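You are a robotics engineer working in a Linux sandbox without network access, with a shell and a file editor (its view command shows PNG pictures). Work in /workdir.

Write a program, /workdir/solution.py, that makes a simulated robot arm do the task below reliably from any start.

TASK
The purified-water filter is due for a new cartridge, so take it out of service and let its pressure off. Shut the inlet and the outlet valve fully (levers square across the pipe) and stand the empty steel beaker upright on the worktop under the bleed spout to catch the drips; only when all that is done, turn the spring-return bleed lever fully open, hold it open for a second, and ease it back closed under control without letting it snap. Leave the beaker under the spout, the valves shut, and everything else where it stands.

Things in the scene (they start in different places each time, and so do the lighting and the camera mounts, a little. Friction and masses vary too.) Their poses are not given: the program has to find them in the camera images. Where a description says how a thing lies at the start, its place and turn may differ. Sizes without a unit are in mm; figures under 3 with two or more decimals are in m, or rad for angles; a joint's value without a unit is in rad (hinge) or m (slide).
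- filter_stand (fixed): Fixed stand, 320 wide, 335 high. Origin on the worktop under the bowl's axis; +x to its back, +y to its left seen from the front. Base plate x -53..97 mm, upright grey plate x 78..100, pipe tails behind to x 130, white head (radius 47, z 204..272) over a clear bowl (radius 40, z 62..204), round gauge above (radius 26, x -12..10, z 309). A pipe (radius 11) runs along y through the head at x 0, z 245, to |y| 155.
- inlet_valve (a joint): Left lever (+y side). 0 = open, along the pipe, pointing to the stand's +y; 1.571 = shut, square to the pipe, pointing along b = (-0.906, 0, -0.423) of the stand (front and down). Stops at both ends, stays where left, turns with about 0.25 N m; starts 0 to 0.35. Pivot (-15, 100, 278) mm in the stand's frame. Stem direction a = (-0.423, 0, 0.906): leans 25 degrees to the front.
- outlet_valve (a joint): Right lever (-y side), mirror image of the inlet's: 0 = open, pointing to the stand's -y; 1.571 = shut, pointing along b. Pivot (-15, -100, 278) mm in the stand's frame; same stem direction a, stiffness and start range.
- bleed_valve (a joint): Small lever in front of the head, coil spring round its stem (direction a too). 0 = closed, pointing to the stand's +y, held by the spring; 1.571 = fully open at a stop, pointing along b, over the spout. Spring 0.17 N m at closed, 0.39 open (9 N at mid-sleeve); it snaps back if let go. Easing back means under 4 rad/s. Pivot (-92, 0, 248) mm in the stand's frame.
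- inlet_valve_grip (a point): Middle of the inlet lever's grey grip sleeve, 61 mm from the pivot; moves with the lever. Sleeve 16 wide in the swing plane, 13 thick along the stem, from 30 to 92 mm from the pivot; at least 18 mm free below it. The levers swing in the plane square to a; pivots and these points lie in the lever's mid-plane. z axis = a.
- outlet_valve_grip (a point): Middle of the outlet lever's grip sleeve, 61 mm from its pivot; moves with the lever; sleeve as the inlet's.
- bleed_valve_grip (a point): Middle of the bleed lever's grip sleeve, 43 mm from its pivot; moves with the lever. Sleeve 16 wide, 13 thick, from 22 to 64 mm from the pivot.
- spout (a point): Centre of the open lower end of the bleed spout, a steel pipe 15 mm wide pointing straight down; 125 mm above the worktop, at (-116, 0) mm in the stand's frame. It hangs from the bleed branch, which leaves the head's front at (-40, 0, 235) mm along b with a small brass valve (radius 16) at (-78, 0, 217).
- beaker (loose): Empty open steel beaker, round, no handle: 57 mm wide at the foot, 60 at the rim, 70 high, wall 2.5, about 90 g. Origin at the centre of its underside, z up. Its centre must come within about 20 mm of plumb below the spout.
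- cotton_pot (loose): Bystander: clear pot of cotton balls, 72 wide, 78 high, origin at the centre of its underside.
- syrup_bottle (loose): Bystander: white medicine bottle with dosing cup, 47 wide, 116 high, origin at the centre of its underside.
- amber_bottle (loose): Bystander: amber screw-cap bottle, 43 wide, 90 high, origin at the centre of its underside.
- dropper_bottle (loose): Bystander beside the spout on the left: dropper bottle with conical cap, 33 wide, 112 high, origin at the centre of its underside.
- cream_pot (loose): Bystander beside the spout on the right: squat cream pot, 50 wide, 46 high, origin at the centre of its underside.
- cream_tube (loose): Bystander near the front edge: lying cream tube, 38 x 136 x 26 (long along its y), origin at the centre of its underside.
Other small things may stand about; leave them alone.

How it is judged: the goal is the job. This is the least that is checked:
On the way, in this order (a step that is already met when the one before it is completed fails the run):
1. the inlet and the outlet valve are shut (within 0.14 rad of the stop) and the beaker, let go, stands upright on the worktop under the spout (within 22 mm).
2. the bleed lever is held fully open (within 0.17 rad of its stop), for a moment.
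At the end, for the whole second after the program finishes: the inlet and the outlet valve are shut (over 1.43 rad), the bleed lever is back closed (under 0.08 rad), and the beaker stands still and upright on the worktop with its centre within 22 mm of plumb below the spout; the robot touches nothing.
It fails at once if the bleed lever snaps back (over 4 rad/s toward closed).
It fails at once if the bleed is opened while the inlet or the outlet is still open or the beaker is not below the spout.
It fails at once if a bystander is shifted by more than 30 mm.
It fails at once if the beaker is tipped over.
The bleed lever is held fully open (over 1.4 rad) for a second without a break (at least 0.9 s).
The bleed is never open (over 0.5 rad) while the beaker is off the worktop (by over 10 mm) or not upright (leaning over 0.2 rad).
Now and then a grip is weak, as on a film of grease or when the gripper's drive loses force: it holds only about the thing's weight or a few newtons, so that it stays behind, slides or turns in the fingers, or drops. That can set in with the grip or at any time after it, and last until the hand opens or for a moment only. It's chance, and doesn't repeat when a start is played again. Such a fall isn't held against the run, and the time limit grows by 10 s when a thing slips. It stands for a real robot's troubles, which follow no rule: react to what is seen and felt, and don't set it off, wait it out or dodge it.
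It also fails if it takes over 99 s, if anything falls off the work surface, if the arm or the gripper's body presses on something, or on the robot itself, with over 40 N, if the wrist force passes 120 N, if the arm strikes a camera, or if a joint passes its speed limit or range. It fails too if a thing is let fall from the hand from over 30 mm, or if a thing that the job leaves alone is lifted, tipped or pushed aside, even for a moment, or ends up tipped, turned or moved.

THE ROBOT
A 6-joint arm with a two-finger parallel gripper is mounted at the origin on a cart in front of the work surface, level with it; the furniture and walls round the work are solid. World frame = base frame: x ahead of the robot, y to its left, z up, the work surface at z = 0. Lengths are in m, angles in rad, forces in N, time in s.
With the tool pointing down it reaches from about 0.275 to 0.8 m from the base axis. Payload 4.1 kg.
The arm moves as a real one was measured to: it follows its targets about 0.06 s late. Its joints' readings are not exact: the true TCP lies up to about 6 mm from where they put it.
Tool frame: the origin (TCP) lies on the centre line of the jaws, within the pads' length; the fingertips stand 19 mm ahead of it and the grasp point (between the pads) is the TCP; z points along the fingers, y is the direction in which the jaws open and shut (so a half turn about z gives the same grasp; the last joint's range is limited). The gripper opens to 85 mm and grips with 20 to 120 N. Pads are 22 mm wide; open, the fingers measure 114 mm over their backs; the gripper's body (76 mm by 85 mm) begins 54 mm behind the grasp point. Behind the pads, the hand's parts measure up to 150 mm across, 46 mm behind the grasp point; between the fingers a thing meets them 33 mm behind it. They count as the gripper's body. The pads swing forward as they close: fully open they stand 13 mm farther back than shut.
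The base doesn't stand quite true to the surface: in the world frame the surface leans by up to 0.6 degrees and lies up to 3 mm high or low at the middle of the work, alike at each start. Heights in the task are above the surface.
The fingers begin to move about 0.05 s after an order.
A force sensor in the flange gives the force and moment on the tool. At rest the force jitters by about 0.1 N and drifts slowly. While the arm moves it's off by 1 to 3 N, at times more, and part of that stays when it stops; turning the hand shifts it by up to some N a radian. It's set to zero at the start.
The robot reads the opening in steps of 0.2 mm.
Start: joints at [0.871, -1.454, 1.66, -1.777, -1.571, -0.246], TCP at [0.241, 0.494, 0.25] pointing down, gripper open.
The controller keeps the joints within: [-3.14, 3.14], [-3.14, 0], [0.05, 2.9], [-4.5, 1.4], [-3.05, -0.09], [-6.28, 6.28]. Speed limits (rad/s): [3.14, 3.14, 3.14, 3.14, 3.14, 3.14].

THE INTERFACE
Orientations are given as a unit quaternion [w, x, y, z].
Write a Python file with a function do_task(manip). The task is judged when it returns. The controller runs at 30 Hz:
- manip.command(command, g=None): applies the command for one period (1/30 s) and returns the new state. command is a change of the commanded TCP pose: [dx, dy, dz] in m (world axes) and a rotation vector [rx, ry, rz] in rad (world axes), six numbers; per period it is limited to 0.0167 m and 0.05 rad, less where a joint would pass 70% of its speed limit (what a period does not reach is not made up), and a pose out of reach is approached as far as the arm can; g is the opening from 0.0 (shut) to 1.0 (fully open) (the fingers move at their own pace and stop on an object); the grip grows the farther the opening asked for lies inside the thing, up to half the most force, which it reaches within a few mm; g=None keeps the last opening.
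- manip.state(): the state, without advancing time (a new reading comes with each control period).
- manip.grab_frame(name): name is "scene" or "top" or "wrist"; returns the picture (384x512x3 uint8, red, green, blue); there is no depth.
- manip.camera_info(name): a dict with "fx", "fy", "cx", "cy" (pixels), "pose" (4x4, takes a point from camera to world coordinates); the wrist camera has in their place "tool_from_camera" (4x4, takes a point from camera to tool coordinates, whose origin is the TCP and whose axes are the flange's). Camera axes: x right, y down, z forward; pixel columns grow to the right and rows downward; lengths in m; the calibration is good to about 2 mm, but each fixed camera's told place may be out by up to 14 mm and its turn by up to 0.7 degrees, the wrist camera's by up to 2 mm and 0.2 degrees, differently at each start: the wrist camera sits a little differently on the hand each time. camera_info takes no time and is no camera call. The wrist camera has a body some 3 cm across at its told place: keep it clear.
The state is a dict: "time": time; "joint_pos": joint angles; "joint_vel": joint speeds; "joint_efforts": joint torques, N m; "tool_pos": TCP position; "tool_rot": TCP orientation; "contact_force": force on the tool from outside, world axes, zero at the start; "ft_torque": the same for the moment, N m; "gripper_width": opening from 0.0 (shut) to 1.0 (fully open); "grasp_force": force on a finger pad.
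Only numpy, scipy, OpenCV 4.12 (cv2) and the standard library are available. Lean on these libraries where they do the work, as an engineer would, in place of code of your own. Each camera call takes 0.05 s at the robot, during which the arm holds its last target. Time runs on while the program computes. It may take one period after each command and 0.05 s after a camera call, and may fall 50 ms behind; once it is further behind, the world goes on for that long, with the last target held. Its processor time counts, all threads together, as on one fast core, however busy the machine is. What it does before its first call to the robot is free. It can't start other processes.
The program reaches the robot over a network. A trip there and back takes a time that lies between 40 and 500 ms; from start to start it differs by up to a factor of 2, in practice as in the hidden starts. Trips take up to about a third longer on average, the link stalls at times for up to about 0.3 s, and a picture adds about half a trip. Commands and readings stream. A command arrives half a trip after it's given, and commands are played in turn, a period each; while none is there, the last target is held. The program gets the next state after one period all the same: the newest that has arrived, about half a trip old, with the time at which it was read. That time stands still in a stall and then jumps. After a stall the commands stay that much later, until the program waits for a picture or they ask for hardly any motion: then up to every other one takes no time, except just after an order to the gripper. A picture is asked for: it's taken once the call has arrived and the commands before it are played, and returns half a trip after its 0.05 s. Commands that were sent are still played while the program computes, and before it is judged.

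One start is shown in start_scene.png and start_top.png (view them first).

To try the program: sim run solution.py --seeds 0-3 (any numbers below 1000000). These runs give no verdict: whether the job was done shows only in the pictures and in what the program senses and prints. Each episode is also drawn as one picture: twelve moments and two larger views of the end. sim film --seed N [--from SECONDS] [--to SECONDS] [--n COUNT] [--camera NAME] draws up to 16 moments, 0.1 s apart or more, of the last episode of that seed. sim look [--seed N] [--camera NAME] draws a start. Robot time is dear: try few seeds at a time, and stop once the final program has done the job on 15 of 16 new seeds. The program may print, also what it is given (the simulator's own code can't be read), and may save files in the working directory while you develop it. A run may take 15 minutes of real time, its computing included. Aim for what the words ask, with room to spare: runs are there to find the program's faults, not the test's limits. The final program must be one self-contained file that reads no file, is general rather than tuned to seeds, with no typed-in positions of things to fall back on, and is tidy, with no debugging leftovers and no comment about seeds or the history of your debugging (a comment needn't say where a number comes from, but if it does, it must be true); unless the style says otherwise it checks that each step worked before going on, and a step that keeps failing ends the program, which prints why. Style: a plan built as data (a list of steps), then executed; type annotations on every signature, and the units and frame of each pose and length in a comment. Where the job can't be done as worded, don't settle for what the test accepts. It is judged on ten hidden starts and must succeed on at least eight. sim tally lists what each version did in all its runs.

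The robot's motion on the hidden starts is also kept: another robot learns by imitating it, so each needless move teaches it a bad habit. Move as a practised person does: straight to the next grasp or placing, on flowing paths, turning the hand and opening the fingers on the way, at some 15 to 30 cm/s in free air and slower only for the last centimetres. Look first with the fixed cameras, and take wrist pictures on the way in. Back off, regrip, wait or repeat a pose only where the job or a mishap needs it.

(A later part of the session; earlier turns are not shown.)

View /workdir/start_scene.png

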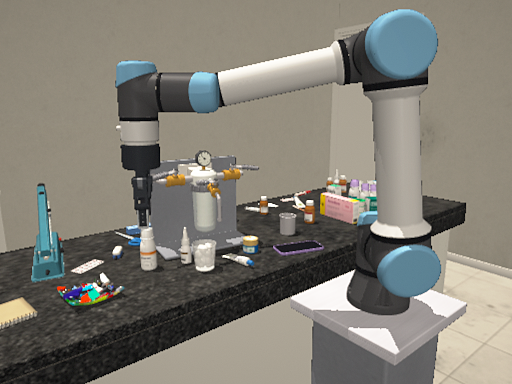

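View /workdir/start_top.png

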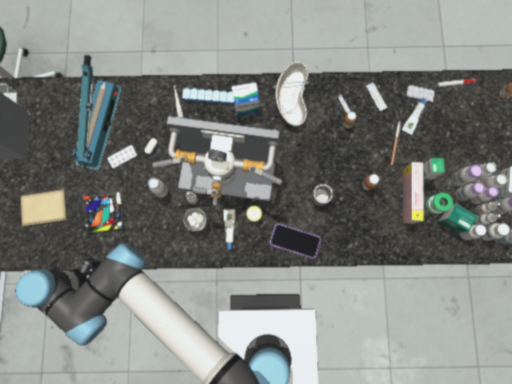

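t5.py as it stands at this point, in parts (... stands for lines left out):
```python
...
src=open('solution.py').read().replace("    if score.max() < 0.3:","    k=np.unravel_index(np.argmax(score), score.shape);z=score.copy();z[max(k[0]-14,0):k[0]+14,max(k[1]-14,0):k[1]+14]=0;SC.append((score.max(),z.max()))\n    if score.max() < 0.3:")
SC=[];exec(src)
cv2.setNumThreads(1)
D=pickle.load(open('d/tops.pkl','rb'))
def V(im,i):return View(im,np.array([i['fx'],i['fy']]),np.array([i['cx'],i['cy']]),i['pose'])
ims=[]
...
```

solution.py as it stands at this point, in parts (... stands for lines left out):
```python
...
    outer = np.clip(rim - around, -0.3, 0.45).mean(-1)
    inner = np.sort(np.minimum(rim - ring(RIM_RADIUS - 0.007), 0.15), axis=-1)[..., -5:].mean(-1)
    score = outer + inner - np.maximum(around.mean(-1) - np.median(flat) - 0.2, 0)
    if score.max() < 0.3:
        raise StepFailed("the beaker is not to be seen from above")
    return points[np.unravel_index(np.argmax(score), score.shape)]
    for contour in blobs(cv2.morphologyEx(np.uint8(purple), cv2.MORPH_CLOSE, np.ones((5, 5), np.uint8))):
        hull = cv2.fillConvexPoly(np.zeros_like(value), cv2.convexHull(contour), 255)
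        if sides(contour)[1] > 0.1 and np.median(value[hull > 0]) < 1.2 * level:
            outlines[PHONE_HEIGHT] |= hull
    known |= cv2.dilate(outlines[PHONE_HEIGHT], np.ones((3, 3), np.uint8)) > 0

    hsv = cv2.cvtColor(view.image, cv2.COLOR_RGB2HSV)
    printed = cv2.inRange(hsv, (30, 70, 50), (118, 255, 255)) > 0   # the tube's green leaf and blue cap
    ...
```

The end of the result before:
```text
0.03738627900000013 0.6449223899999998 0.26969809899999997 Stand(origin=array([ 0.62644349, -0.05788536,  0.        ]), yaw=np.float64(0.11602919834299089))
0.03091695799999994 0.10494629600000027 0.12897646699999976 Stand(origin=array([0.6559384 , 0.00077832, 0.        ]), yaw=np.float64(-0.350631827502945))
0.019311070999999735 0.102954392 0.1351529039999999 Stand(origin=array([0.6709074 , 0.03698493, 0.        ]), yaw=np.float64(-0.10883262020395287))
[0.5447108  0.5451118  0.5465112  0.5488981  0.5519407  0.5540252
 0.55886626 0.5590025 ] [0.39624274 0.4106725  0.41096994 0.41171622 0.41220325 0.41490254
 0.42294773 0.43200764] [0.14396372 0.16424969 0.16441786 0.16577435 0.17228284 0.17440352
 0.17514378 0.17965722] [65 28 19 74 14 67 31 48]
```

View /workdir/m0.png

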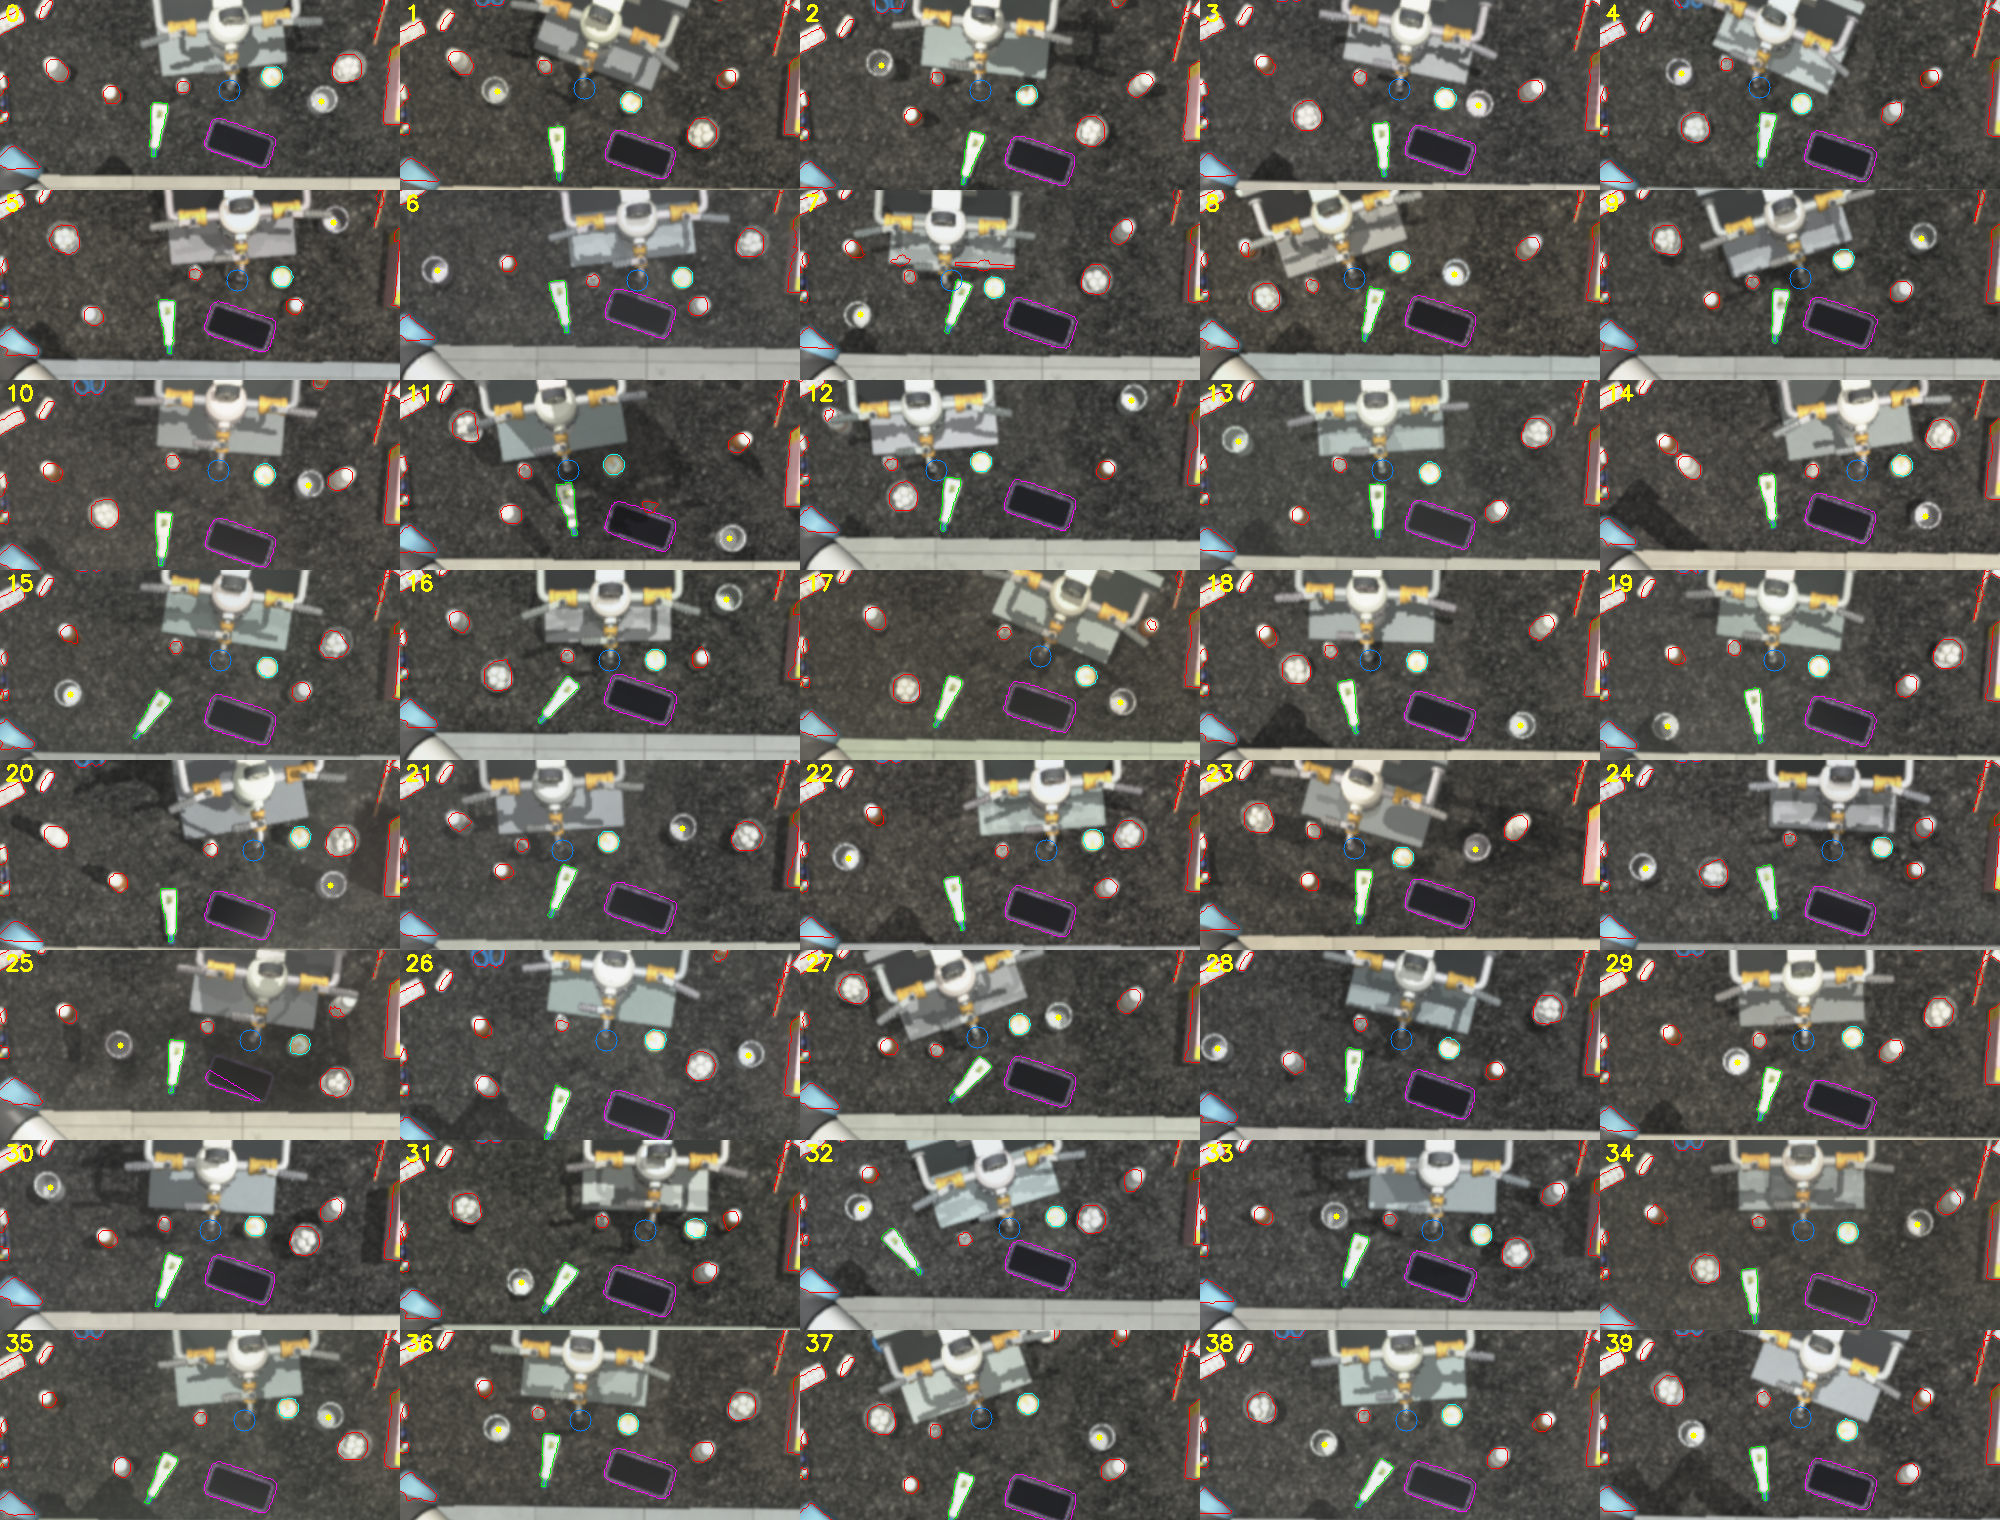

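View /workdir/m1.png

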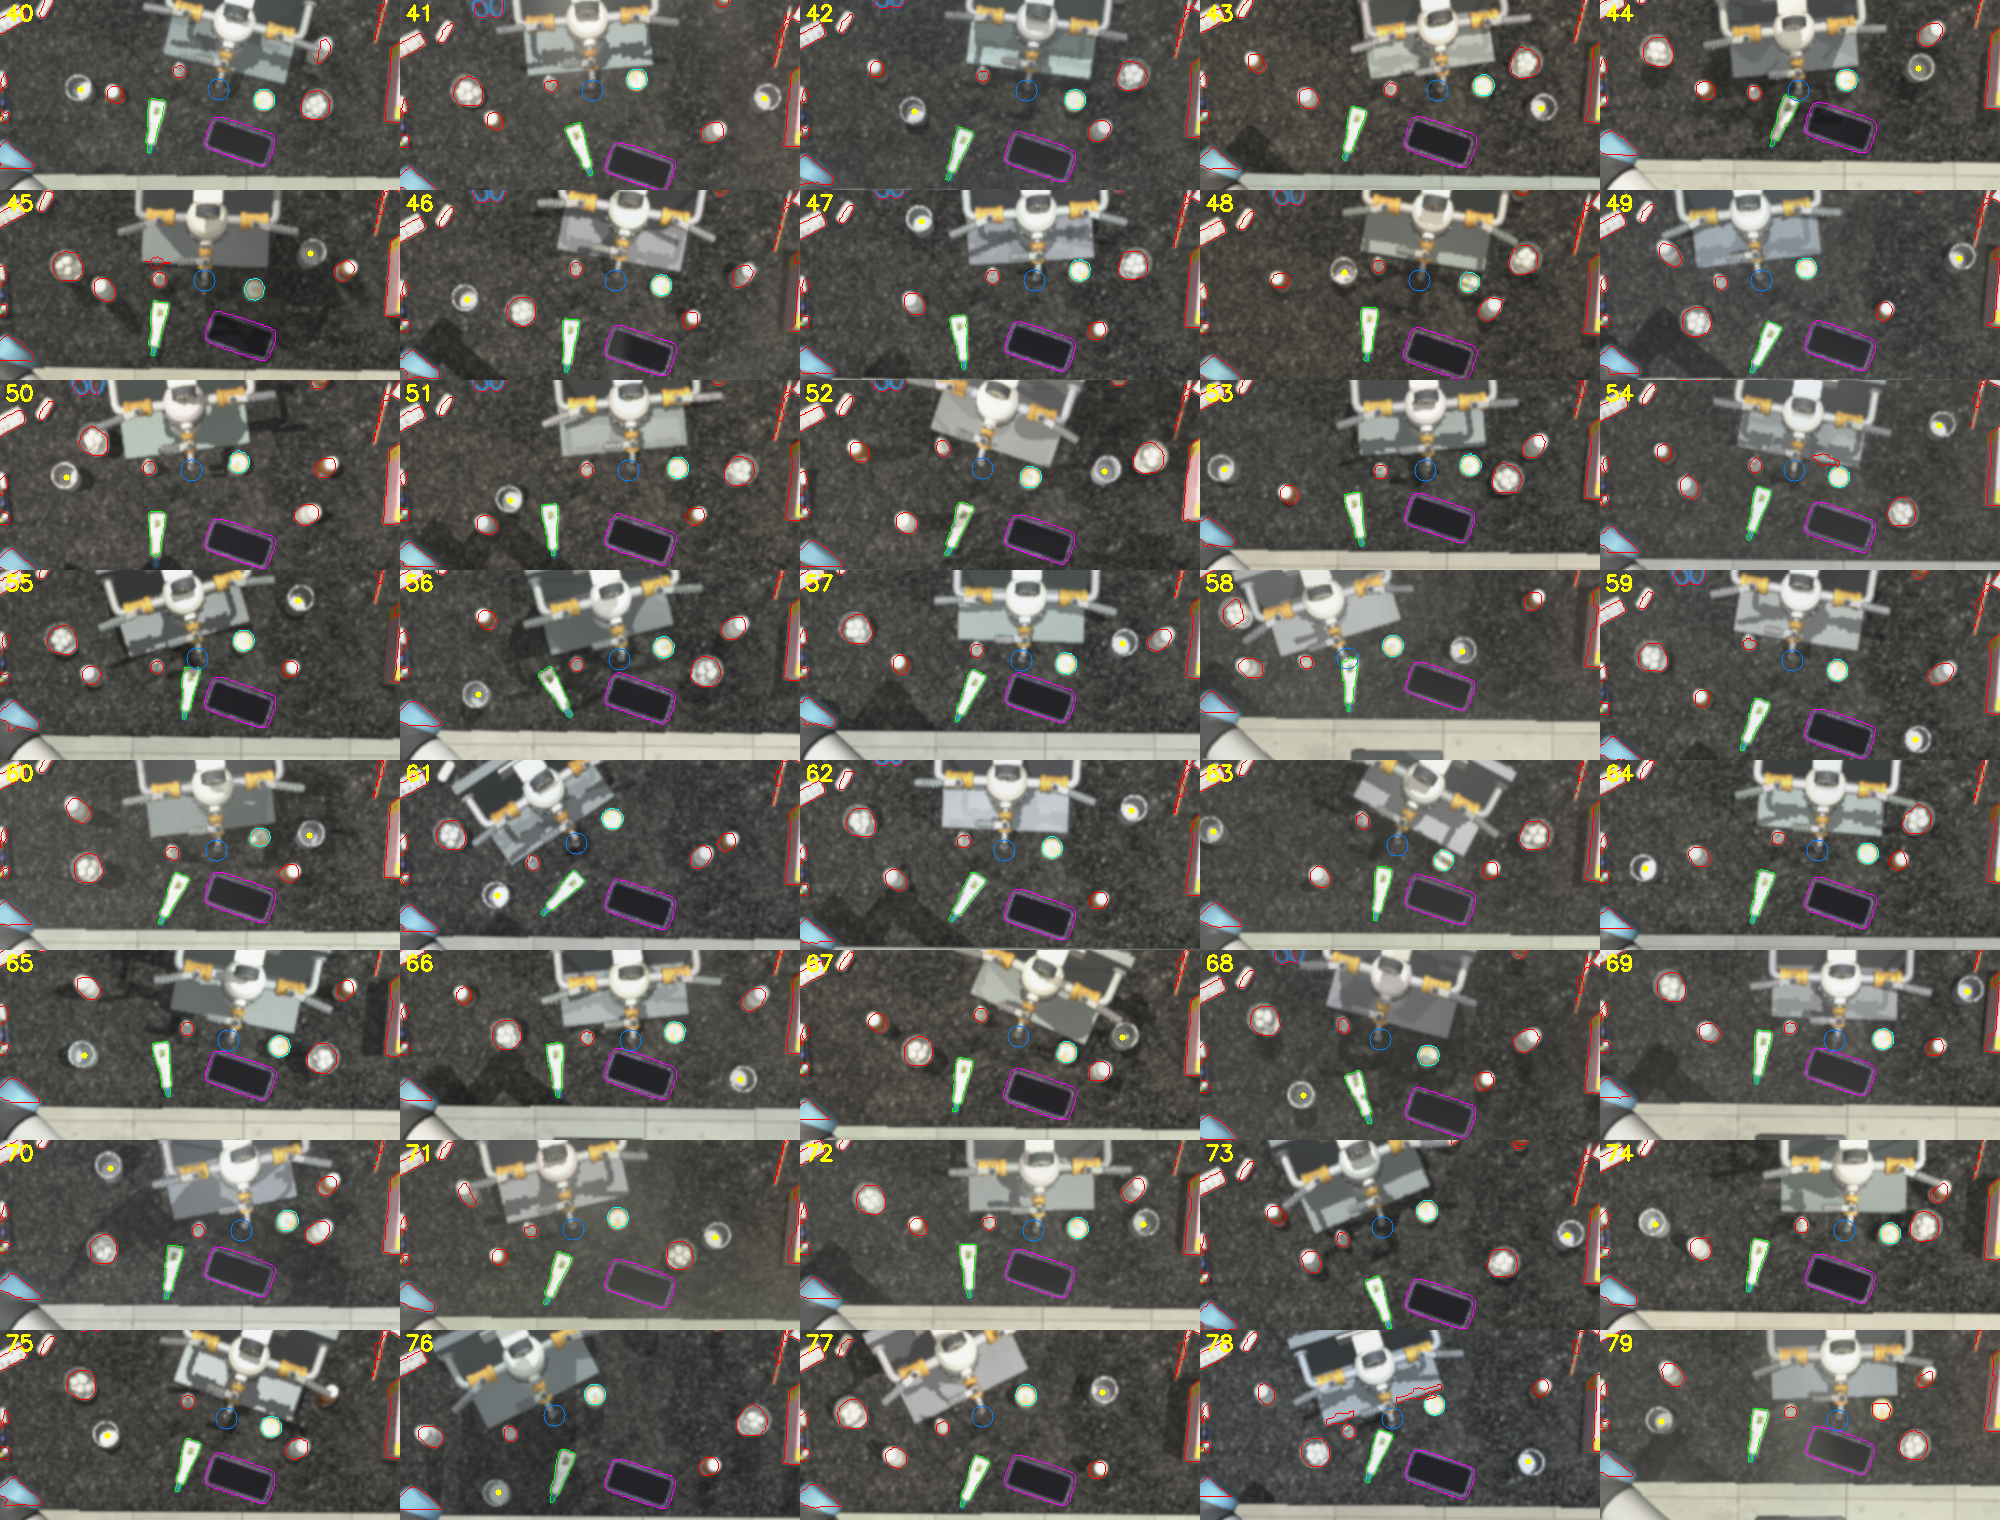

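```bash
cd /workdir; python - <<'E'
s=open('solution.py').read()
s=s.replace("score.max() < 0.3:","score.max() < 0.45:")
s=s.replace("""            outlines[PHONE_HEIGHT] |= hull
    known |= cv2.dilate(outlines[PHONE_HEIGHT], np.ones((3, 3), np.uint8)) > 0
""","""            outlines[PHONE_HEIGHT] |= cv2.erode(hull, None)   # less the blur round it
            known |= cv2.dilate(hull, None) > 0
""")
open('solution.py','w').write(s)
E
sed -i 's/< 0.3:/< 0.45:/g' t5.py
cat > t7.py <<'E'
import pickle,time,sys,numpy as np,cv2
from solution import *
np.set_printoptions(precision=2,suppress=True,linewidth=200)
cv2.setNumThreads(1)
e=pickle.load(open('d/e1078.pkl','rb'))
print(max(abs(posture(w[3]).joints-w[2]['joint_pos'][:5]).max() for w in e['w']))
D=pickle.load(open('d/tops.pkl','rb'))
def V(im,i):return View(im,np.array([i['fx'],i['fy']]),np.array([i['cx'],i['cy']]),i['pose'])
ims=[]
for s,(im,i) in D.items():
    v=V(im,i);st=find_stand(v);b=find_beaker(v,st);c=map_clutter(v,st,b);pl=Planner(st,c);t=time.process_time()
    try:
        f=pl.fetch(b);t1=time.process_time()
        p0=st.lever_pose(OUTLET,QUARTER);r1=pl.route([p0,backed_off(p0,.03),backed_off(p0,.06)],f.approach[0]);t2=time.process_time()
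        p0=shifted(f.carry[-1],-.007*UP);r2=pl.route([p0,backed_off(p0,.03),backed_off(p0,.06)],st.pose(BLEED.pivot + 0.04 * LEFT + 0.045 * FRONT + 0.095 * STEM, -0.45))
    except GiveUp as e: print(s,e);continue
    g=lambda k:np.array([x.min()*1e3 for x,_ in pl.robot_gaps(spline(k,100))]).round().astype(int)
    path=spline(f.carry,100)
    print(s,f'{t1-t:.2f} {t2-t1:.2f}','carry',g(f.carry),np.array([x.min()*1e3 for x,_ in pl.gaps(path[:,None,:3]+HELD_BEAKER,0)]).round(),'app',g(f.approach),'r1',g(r1),'r2',g(r2),'h',int(1e3*(path[:,2].max()-.048)),'hd',f.carry[[0,-1],3]-st.yaw,'tilt %.2f'%f.carry[0,4],'off %.0f'%(1e3*np.linalg.norm(pl.free_spot()-st.to_world(SPOUT))),'T',[round(len(schedule(spline(k,300),sp))/30,1) for k,sp in((r1,.28),(f.carry,.2),(r2,.28))])
    P=worktop_grid(st)
    r=np.dstack([v.sample(im[:,:,k].copy(),P+.04*UP) for k in(2,1,0)])
    px=lambda p:tuple(int(round(x)) for x in((p[:3]-P[0,0])[1::-1]/MAP_STEP))
    for k,col in((r1,(255,128,0)),(r2,(255,0,255)),(f.carry,(0,255,0))):cv2.polylines(r,[np.array([px(p) for p in spline(k,60)])],False,col,1)
    for p in path[::33]:cv2.line(r,px(p),px(backed_off(p,.15)),(0,255,255),1)
    r=r[220:30:-1,420:20:-1].copy();cv2.putText(r,f'{s} h{int(1e3*(path[:,2].max()-.048))}',(5,20),0,.6,(0,255,255),2);ims.append(r)
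while len(ims)%40:ims.append(ims[0]*0)
for k in range(2):cv2.imwrite(f'm{k}.png',np.vstack([np.hstack(ims[40*k+5*i:40*k+5*i+5]) for i in range(8)]))
E
OMP_NUM_THREADS=1 OPENBLAS_NUM_THREADS=1 python t7.py
```

View /workdir/m0.png

```text
0.0016070124652900475
0 0.38 0.08 carry [27 14 87 53] [19. 35.] app [ 39 104 115  85] r1 [ 93  17 142  85] r2 [34 17 67 43] h 26 hd [-0.21 -0.12] tilt 0.85 off 0 T [1.3, 1.6, 1.5]
1 0.43 0.08 carry [24 14 96 88] [20. 34.] app [ 34 128  96 111] r1 [ 90  16 177 109] r2 [36 17 92 73] h 26 hd [0.25 0.14] tilt 0.85 off 0 T [1.7, 1.5, 1.4]
2 0.52 0.21 carry [21 14 94 81] [17. 12.] app [ 21  54  94 150] r1 [ 44  13 194 128] r2 [31 17 93 70] h 134 hd [0.11 0.07] tilt 0.85 off 0 T [1.8, 2.4, 1.4]
3 0.89 0.19 carry [19 14 53 36] [18. 31.] app [ 19  76 166 109] r1 [ 52  14 187 114] r2 [22 17 86 53] h 34 hd [0.72 0.4 ] tilt 0.85 off 0 T [1.2, 1.7, 1.4]
4 1.04 0.11 carry [ 18  11 115 114] [17. 13.] app [ 19 106 170 241] r1 [ 44  13 253 144] r2 [ 29  14 108 105] h 75 hd [-0.56 -0.02] tilt 0.81 off 0 T [1.8, 1.7, 1.3]
5 0.56 0.10 carry [ 18  12 122  73] [16. 11.] app [ 20  49 138 198] r1 [ 50  12 247 159] r2 [ 24  15 110  65] h 77 hd [0.2  0.34] tilt 0.82 off 0 T [1.3, 2.1, 1.3]
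6 0.38 0.10 carry [17 11 22 21] [6. 9.] app [ 43 162  99 107] r1 [ 55  12 138  66] r2 [23 16 76 48] h 60 hd [0.47 0.27] tilt 0.83 off 1 T [2.6, 3.3, 1.4]
7 something that has to stay where it is lies under the spout
8 0.97 0.09 carry [25 13 26 23] [12. 11.] app [ 50 129 114  68] r1 [121  20 120  71] r2 [27 16 50 35] h 48 hd [-0.03  0.03] tilt 0.84 off 0 T [1.3, 2.0, 1.4]
9 0.73 0.16 carry [18 12 95 57] [14. 13.] app [ 20 132 173 207] r1 [ 47  14 261 155] r2 [11 15 75 47] h 72 hd [0.33 0.15] tilt 0.82 off 0 T [1.5, 2.2, 1.3]
10 1.02 0.11 carry [19 14 85 60] [17. 35.] app [19 63 94 86] r1 [ 80  13 144  86] r2 [20 17 94 81] h 28 hd [-0.65 -0.32] tilt 0.84 off 0 T [1.2, 1.8, 1.4]
11 1.17 0.16 carry [ 21  12 114  74] [ 6. 12.] app [ 98 340 159 114] r1 [ 86  21 183 102] r2 [15 17 97 59] h 137 hd [0.23 0.43] tilt 0.90 off 5 T [2.1, 3.1, 1.4]
12 0.86 0.18 carry [12  9 93 61] [ 7. 11.] app [ 17 285  93 189] r1 [ 38  13 195 114] r2 [12 20 65 42] h 84 hd [0.29 0.9 ] tilt 1.04 off 10 T [2.0, 3.2, 1.5]
13 0.81 0.21 carry [13  4 74 47] [5. 4.] app [ 13  10 127 174] r1 [ 90  10 233 126] r2 [23 10 93 56] h 100 hd [ 1.11 -0.16] tilt 0.80 off 4 T [2.1, 2.8, 1.4]
14 0.33 0.07 carry [21 14 91 55] [20. 34.] app [ 78 162  98  59] r1 [130  21 109  65] r2 [28 17 79 49] h 26 hd [-0.27 -0.15] tilt 0.85 off 0 T [1.4, 1.4, 1.4]
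15 0.35 0.08 carry [24 14 87 55] [19. 35.] app [ 45 240  95  87] r1 [ 58  19 130  77] r2 [32 17 85 52] h 44 hd [0.24 0.13] tilt 0.85 off 0 T [2.3, 2.4, 1.4]
16 0.72 0.09 carry [ 18  12 109  65] [12. 12.] app [ 20  95 144 224] r1 [ 44  12 237 134] r2 [17 26 93 57] h 80 hd [0.6  0.69] tilt 0.97 off 0 T [1.5, 2.3, 1.4]
17 0.55 0.07 carry [24 13 26 23] [18. 29.] app [ 36  98 101  60] r1 [130  14 113  67] r2 [31 16 70 45] h 35 hd [0.35 0.31] tilt 0.84 off 0 T [1.3, 1.7, 1.4]
18 0.58 0.11 carry [19 13 26 23] [17. 34.] app [ 73 275 131  78] r1 [152  21 147  82] r2 [27 16 77 49] h 34 hd [0.21 0.26] tilt 0.84 off 0 T [1.9, 2.5, 1.4]
19 0.43 0.09 carry [20 14 74 55] [18. 25.] app [ 20 236  65  42] r1 [56 21 65 42] r2 [22 17 90 55] h 43 hd [0.53 0.27] tilt 0.86 off 0 T [2.0, 2.0, 1.4]
20 0.36 0.07 carry [ 26  14 111  85] [21. 34.] app [ 65 160 124  88] r1 [ 89  21 147  88] r2 [ 26  17 104  71] h 26 hd [-0.25 -0.14] tilt 0.85 off 0 T [1.4, 1.5, 1.4]
21 0.44 0.07 carry [ 24  12 135  88] [ 6. 11.] app [ 19 114 154 172] r1 [ 41  13 231 137] r2 [ 19  22 125  75] h 77 hd [0.67 0.8 ] tilt 0.92 off 1 T [1.4, 2.1, 1.5]
22 0.37 0.11 carry [23 14 39 29] [17. 35.] app [ 39 249  93 120] r1 [ 65  13 162  94] r2 [ 39  17 111  67] h 46 hd [0.17 0.09] tilt 0.85 off 0 T [2.6, 3.0, 1.3]
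23 0.42 0.09 carry [26 13 97 59] [16. 11.] app [ 26  87 121  78] r1 [ 71  13 132  79] r2 [22 17 85 53] h 74 hd [0.45 0.46] tilt 0.85 off 0 T [1.4, 2.1, 1.4]
24 0.50 0.10 carry [21 14 87 53] [14. 25.] app [ 21 261  94 117] r1 [ 39  13 159  96] r2 [42 17 95 57] h 145 hd [0.25 0.14] tilt 0.85 off 0 T [2.5, 3.2, 1.4]
25 0.45 0.07 carry [24 13 26 23] [19. 34.] app [ 58 152  53  36] r1 [83 14 53 36] r2 [31 16 67 43] h 47 hd [0.45 0.33] tilt 0.84 off 0 T [2.0, 2.1, 1.3]
26 0.73 0.08 carry [ 16  10 133  99] [15. 11.] app [ 11 162 152 165] r1 [ 49  15 239 153] r2 [ 29  13 126  86] h 92 hd [0.34 0.53] tilt 0.80 off 0 T [1.5, 2.6, 1.4]
27 0.54 0.07 carry [20 14 80 50] [17. 14.] app [ 20  88 147 112] r1 [ 89  15 188 117] r2 [26 17 53 36] h 71 hd [0.15 0.08] tilt 0.85 off 0 T [1.2, 1.7, 1.4]
28 0.66 0.09 carry [18 13 88 54] [17. 24.] app [ 18 209  96 138] r1 [ 51  19 185 106] r2 [27 16 76 48] h 140 hd [0.76 0.44] tilt 0.84 off 0 T [2.4, 3.1, 1.4]
29 0.86 0.08 carry [20 14 65 43] [18. 21.] app [ 20 101  67  43] r1 [76 14 67 43] r2 [35 17 93 56] h 50 hd [0.02 0.08] tilt 0.85 off 0 T [1.6, 1.5, 1.4]
30 0.74 0.11 carry [18 13 51 35] [17. 24.] app [ 20 115  95 155] r1 [ 59  13 192 103] r2 [32 17 53 36] h 97 hd [0.35 0.09] tilt 0.84 off 0 T [2.3, 2.9, 1.4]
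31 0.43 0.13 carry [21 14 34 32] [19. 35.] app [ 29 212  25  22] r1 [110  19  26  23] r2 [ 41  17 103  61] h 48 hd [0.11 0.06] tilt 0.85 off 0 T [2.2, 2.1, 1.4]
32 1.01 0.18 carry [16 12 23 21] [ 8. 12.] app [ 27  87 102 102] r1 [ 83   9 164  89] r2 [30 15 78 49] h 90 hd [0.35 0.24] tilt 0.82 off 0 T [2.2, 2.8, 1.3]
33 0.59 0.10 carry [19 14 38 29] [18. 27.] app [29 50 92 71] r1 [ 62  13 117  70] r2 [38 17 48 34] h 50 hd [-0.01  0.04] tilt 0.85 off 0 T [1.8, 1.8, 1.4]
34 0.67 0.11 carry [20 14 69 44] [18. 35.] app [ 27  88 101 108] r1 [ 87  13 176 108] r2 [33 17 92 66] h 26 hd [-0.22 -0.16] tilt 0.85 off 0 T [1.3, 2.1, 1.4]
35 0.45 0.12 carry [ 10   9 121  81] [17. 31.] app [ 10  10 122 157] r1 [ 61  13 222 144] r2 [ 18  10 114  75] h 71 hd [-1.36 -0.29] tilt 0.78 off 0 T [1.5, 1.7, 1.4]
36 0.42 0.06 carry [24 14 77 48] [16. 12.] app [38 91 93 76] r1 [ 71  13 127  75] r2 [28 17 70 45] h 50 hd [0.18 0.1 ] tilt 0.85 off 0 T [1.7, 1.6, 1.4]
37 0.60 0.15 carry [ 16  13 100  97] [19. 35.] app [ 16  13 148 184] r1 [ 69  13 238 153] r2 [17 17 93 88] h 26 hd [-2.07 -0.5 ] tilt 0.85 off 0 T [2.0, 1.9, 1.4]
38 0.39 0.10 carry [20 14 80 52] [18. 33.] app [54 98 76 48] r1 [85 13 76 48] r2 [35 17 98 60] h 29 hd [0.08 0.04] tilt 0.85 off 0 T [1.7, 1.5, 1.4]
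39 0.53 0.08 carry [20 14 96 77] [18. 35.] app [ 59 183  96  98] r1 [117  21 157  95] r2 [32 17 92 67] h 29 hd [0.3  0.19] tilt 0.85 off 0 T [1.9, 1.8, 1.4]
40 0.68 0.13 carry [17 14 83 61] [15. 22.] app [ 25 210 149 188] r1 [ 50  14 204 110] r2 [34 17 72 48] h 145 hd [-0.54 -0.06] tilt 0.85 off 0 T [2.3, 2.8, 1.4]
41 0.92 0.17 carry [ 17  12 109  82] [16. 22.] app [ 17  64 118 191] r1 [ 40  13 218 158] r2 [ 28  15 102  79] h 90 hd [-1.58 -0.14] tilt 0.82 off 0 T [1.6, 2.8, 1.4]
42 0.41 0.09 carry [24 14 92 64] [20. 35.] app [ 54 152  92  67] r1 [106  16 113  67] r2 [36 17 96 63] h 26 hd [0.17 0.09] tilt 0.85 off 0 T [2.0, 1.8, 1.4]
43 0.92 0.16 carry [21 14 76 48] [19. 35.] app [ 42 135 120  97] r1 [ 72  21 161  97] r2 [36 17 71 45] h 26 hd [-0.26 -0.15] tilt 0.85 off 0 T [1.4, 1.8, 1.4]
44 0.71 0.15 carry [ 17  13 135  80] [ 4. 17.] app [ 22 111 153 164] r1 [ 70  13 227 127] r2 [ 10  18 119  70] h 75 hd [0.45 0.74] tilt 0.92 off 16 T [1.4, 2.1, 1.4]
45 0.73 0.22 carry [18 13 87 54] [17. 13.] app [ 18  39  90 118] r1 [ 61  12 186 118] r2 [30 18 69 44] h 72 hd [-0.69  0.04] tilt 0.86 off 0 T [1.2, 2.0, 1.4]
46 1.28 0.12 carry [ 17  12 109  73] [17. 27.] app [ 33 238 137 177] r1 [ 44  16 211 124] r2 [ 27  15 102  72] h 88 hd [-0.36  0.04] tilt 0.82 off 0 T [2.3, 2.6, 1.4]
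47 0.92 0.30 carry [ 18  12 106  63] [16. 11.] app [ 19  79 131 237] r1 [ 60  12 238 149] r2 [ 21  15 105  67] h 143 hd [-0.84 -0.18] tilt 0.82 off 0 T [2.1, 2.8, 1.4]
48 0.46 0.07 carry [19 14 96 80] [18. 25.] app [ 21  73  96 104] r1 [ 69  13 169 103] r2 [37 17 95 74] h 43 hd [-0.07 -0.01] tilt 0.85 off 0 T [1.7, 1.5, 1.4]
49 0.74 0.11 carry [18 12 96 58] [16. 35.] app [ 20 284 127 183] r1 [ 48  18 236 151] r2 [ 27  15 103  67] h 76 hd [-0.06  0.06] tilt 0.82 off 0 T [2.0, 3.1, 1.4]
50 0.85 0.09 carry [20 14 92 63] [17. 33.] app [ 36 108  92 114] r1 [ 79  13 177 108] r2 [35 17 98 70] h 36 hd [0.13 0.07] tilt 0.85 off 0 T [2.0, 2.1, 1.4]
51 0.80 0.19 carry [ 18  14 119  71] [18. 35.] app [ 18  62 166 118] r1 [ 58  11 203 123] r2 [ 27  18 143 100] h 48 hd [1.34 0.53] tilt 0.86 off 0 T [1.8, 2.1, 1.4]
52 0.59 0.23 carry [27 14 58 39] [18. 34.] app [29 82 97 87] r1 [ 85  13 145  87] r2 [31 17 95 87] h 34 hd [-0.04 -0.02] tilt 0.85 off 0 T [1.3, 2.3, 1.4]
53 0.69 0.19 carry [22 12 24 22] [15. 23.] app [ 22 215 100 139] r1 [ 44  13 172  91] r2 [27 15 77 48] h 140 hd [0.24 0.2 ] tilt 0.83 off 0 T [2.6, 3.5, 1.3]
54 1.32 0.25 carry [14  9 89 54] [15. 13.] app [ 14 128 131 183] r1 [ 53  12 238 139] r2 [15 12 96 58] h 148 hd [0.25 0.09] tilt 0.79 off 0 T [1.5, 3.1, 1.4]
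55 0.66 0.17 carry [ 17  12 147 112] [ 6. 17.] app [ 47  83 147 221] r1 [ 59  13 240 152] r2 [ 10  17 147  83] h 71 hd [0.5  0.76] tilt 0.96 off 14 T [1.4, 2.0, 1.5]
56 0.81 0.10 carry [19 12 25 22] [ 8. 10.] app [ 63 144  42  31] r1 [75 14 42 31] r2 [27 19 61 40] h 48 hd [0.68 0.16] tilt 0.88 off 0 T [2.1, 2.4, 1.4]
57 0.69 0.16 carry [19 12 65 42] [6. 9.] app [19 53 93 84] r1 [ 76  13 140  84] r2 [23 16 38 29] h 75 hd [-0.55  0.28] tilt 0.85 off 1 T [1.3, 1.9, 1.4]
58 something that has to stay where it is lies under the spout
59 0.84 0.12 carry [20 14 28 24] [18. 35.] app [ 61 232  28  24] r1 [135  21  37  28] r2 [34 17 93 82] h 33 hd [-0.19 -0.13] tilt 0.85 off 0 T [1.7, 2.3, 1.4]
60 0.71 0.13 carry [ 16  21 117  69] [17. 12.] app [ 16  94 148 229] r1 [ 45  13 242 149] r2 [ 20  24 102  61] h 76 hd [0.91 0.49] tilt 0.95 off 0 T [1.3, 2.0, 1.4]
61 0.74 0.13 carry [20 13 27 23] [17. 14.] app [38 64 27 23] r1 [60 13 29 24] r2 [ 26  17 124  74] h 51 hd [0.1  0.05] tilt 0.85 off 0 T [1.8, 1.8, 1.3]
62 0.57 0.10 carry [ 21  13 110  71] [17. 12.] app [ 21 105 128 189] r1 [ 55  13 236 155] r2 [32 17 97 58] h 73 hd [0.3  0.24] tilt 0.85 off 0 T [1.4, 2.3, 1.4]
63 0.39 0.07 carry [ 18  11 102  71] [17. 22.] app [ 20 293 138 247] r1 [ 78  21 227 118] r2 [34 14 94 57] h 76 hd [0.07 0.26] tilt 0.81 off 0 T [2.6, 2.8, 1.4]
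64 0.48 0.10 carry [20 14 61 40] [18. 25.] app [ 22 250  98 118] r1 [ 43  15 155  91] r2 [33 17 64 42] h 48 hd [0.19 0.07] tilt 0.85 off 0 T [2.4, 2.7, 1.4]
65 1.16 0.17 carry [22 11 24 22] [ 3. 12.] app [ 69 199  82  51] r1 [92 18 81 50] r2 [32 15 41 30] h 60 hd [0.59 0.38] tilt 0.82 off 0 T [2.1, 2.3, 1.4]
66 0.66 0.09 carry [27 12 57 39] [ 6. 14.] app [ 83 192 149  96] r1 [125  21 177 108] r2 [23 19 37 29] h 41 hd [0.03 0.21] tilt 0.95 off 6 T [1.6, 2.0, 1.4]
67 1.44 0.15 carry [ 12  12 114  72] [18. 14.] app [ 12  67 157 230] r1 [ 44  12 237 127] r2 [30 21 93 56] h 81 hd [1.4  0.81] tilt 0.91 off 0 T [1.5, 2.2, 1.5]
68 0.75 0.13 carry [20 14 78 62] [18. 30.] app [ 59 194  72  46] r1 [117  21  72  46] r2 [28 17 93 74] h 39 hd [0.37 0.27] tilt 0.85 off 0 T [1.8, 1.7, 1.4]
69 0.99 0.22 carry [18 10 96 80] [ 6. 11.] app [ 18  13  96 155] r1 [ 50  12 196 131] r2 [ 24  14 128  69] h 74 hd [-0.86  0.71] tilt 0.84 off 6 T [1.4, 2.3, 1.4]
70 0.80 0.20 carry [18 11 39 29] [16.  9.] app [ 19  93 131 207] r1 [ 69  10 236 118] r2 [25 14 57 38] h 140 hd [-0.88 -0.19] tilt 0.81 off 0 T [2.3, 3.0, 1.4]
71 0.70 0.08 carry [ 17  14 126  75] [17. 12.] app [ 20 232 167 208] r1 [ 46  21 248 145] r2 [ 21  17 110  65] h 84 hd [0.74 0.46] tilt 0.85 off 0 T [1.7, 2.6, 1.4]
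72 0.48 0.10 carry [21 13 43 32] [18. 29.] app [ 32  80 117 112] r1 [ 58  13 182 112] r2 [30 17 44 32] h 32 hd [-0.14 -0.04] tilt 0.84 off 0 T [1.3, 2.0, 1.5]
73 0.49 0.09 carry [ 17  11 115  89] [17. 17.] app [ 18 105 127 210] r1 [ 54  16 233 166] r2 [ 17  14 108  80] h 81 hd [-2.01 -0.19] tilt 0.81 off 0 T [1.9, 2.9, 1.4]
74 0.77 0.08 carry [17 12 35 27] [17. 29.] app [ 20 276 139 194] r1 [ 40  13 192 101] r2 [30 15 70 45] h 86 hd [-0.54 -0.01] tilt 0.82 off 0 T [2.7, 3.2, 1.4]
75 0.54 0.10 carry [20 14 94 60] [19. 22.] app [ 76 191  94  76] r1 [115  21 125  74] r2 [33 17 90 55] h 47 hd [0.3  0.21] tilt 0.85 off 0 T [2.0, 2.0, 1.4]
76 0.52 0.10 carry [19 14 28 33] [22. 35.] app [ 66 172  26  23] r1 [103  16  29  24] r2 [ 31  17 105  73] h 26 hd [-0.23 -0.01] tilt 0.84 off 0 T [1.9, 1.6, 1.4]
77 0.43 0.13 carry [ 20  14 115  72] [19. 35.] app [ 21 158 135 156] r1 [ 67  20 235 156] r2 [ 29  17 106  63] h 26 hd [-0.11 -0.06] tilt 0.85 off 0 T [1.5, 2.0, 1.4]
78 1.21 0.15 carry [ 21  14 101  60] [ 6. 20.] app [ 90 265 154  93] r1 [125  21 167 101] r2 [17 17 76 48] h 100 hd [-0.19 -0.05] tilt 0.85 off 0 T [1.8, 2.5, 1.4]
79 0.78 0.12 carry [16 10 22 22] [5. 9.] app [ 20 234  91 120] r1 [ 45  13 128  63] r2 [17 14 30 27] h 57 hd [-0.18 -0.62] tilt 0.91 off 9 T [2.5, 2.9, 1.7]
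```

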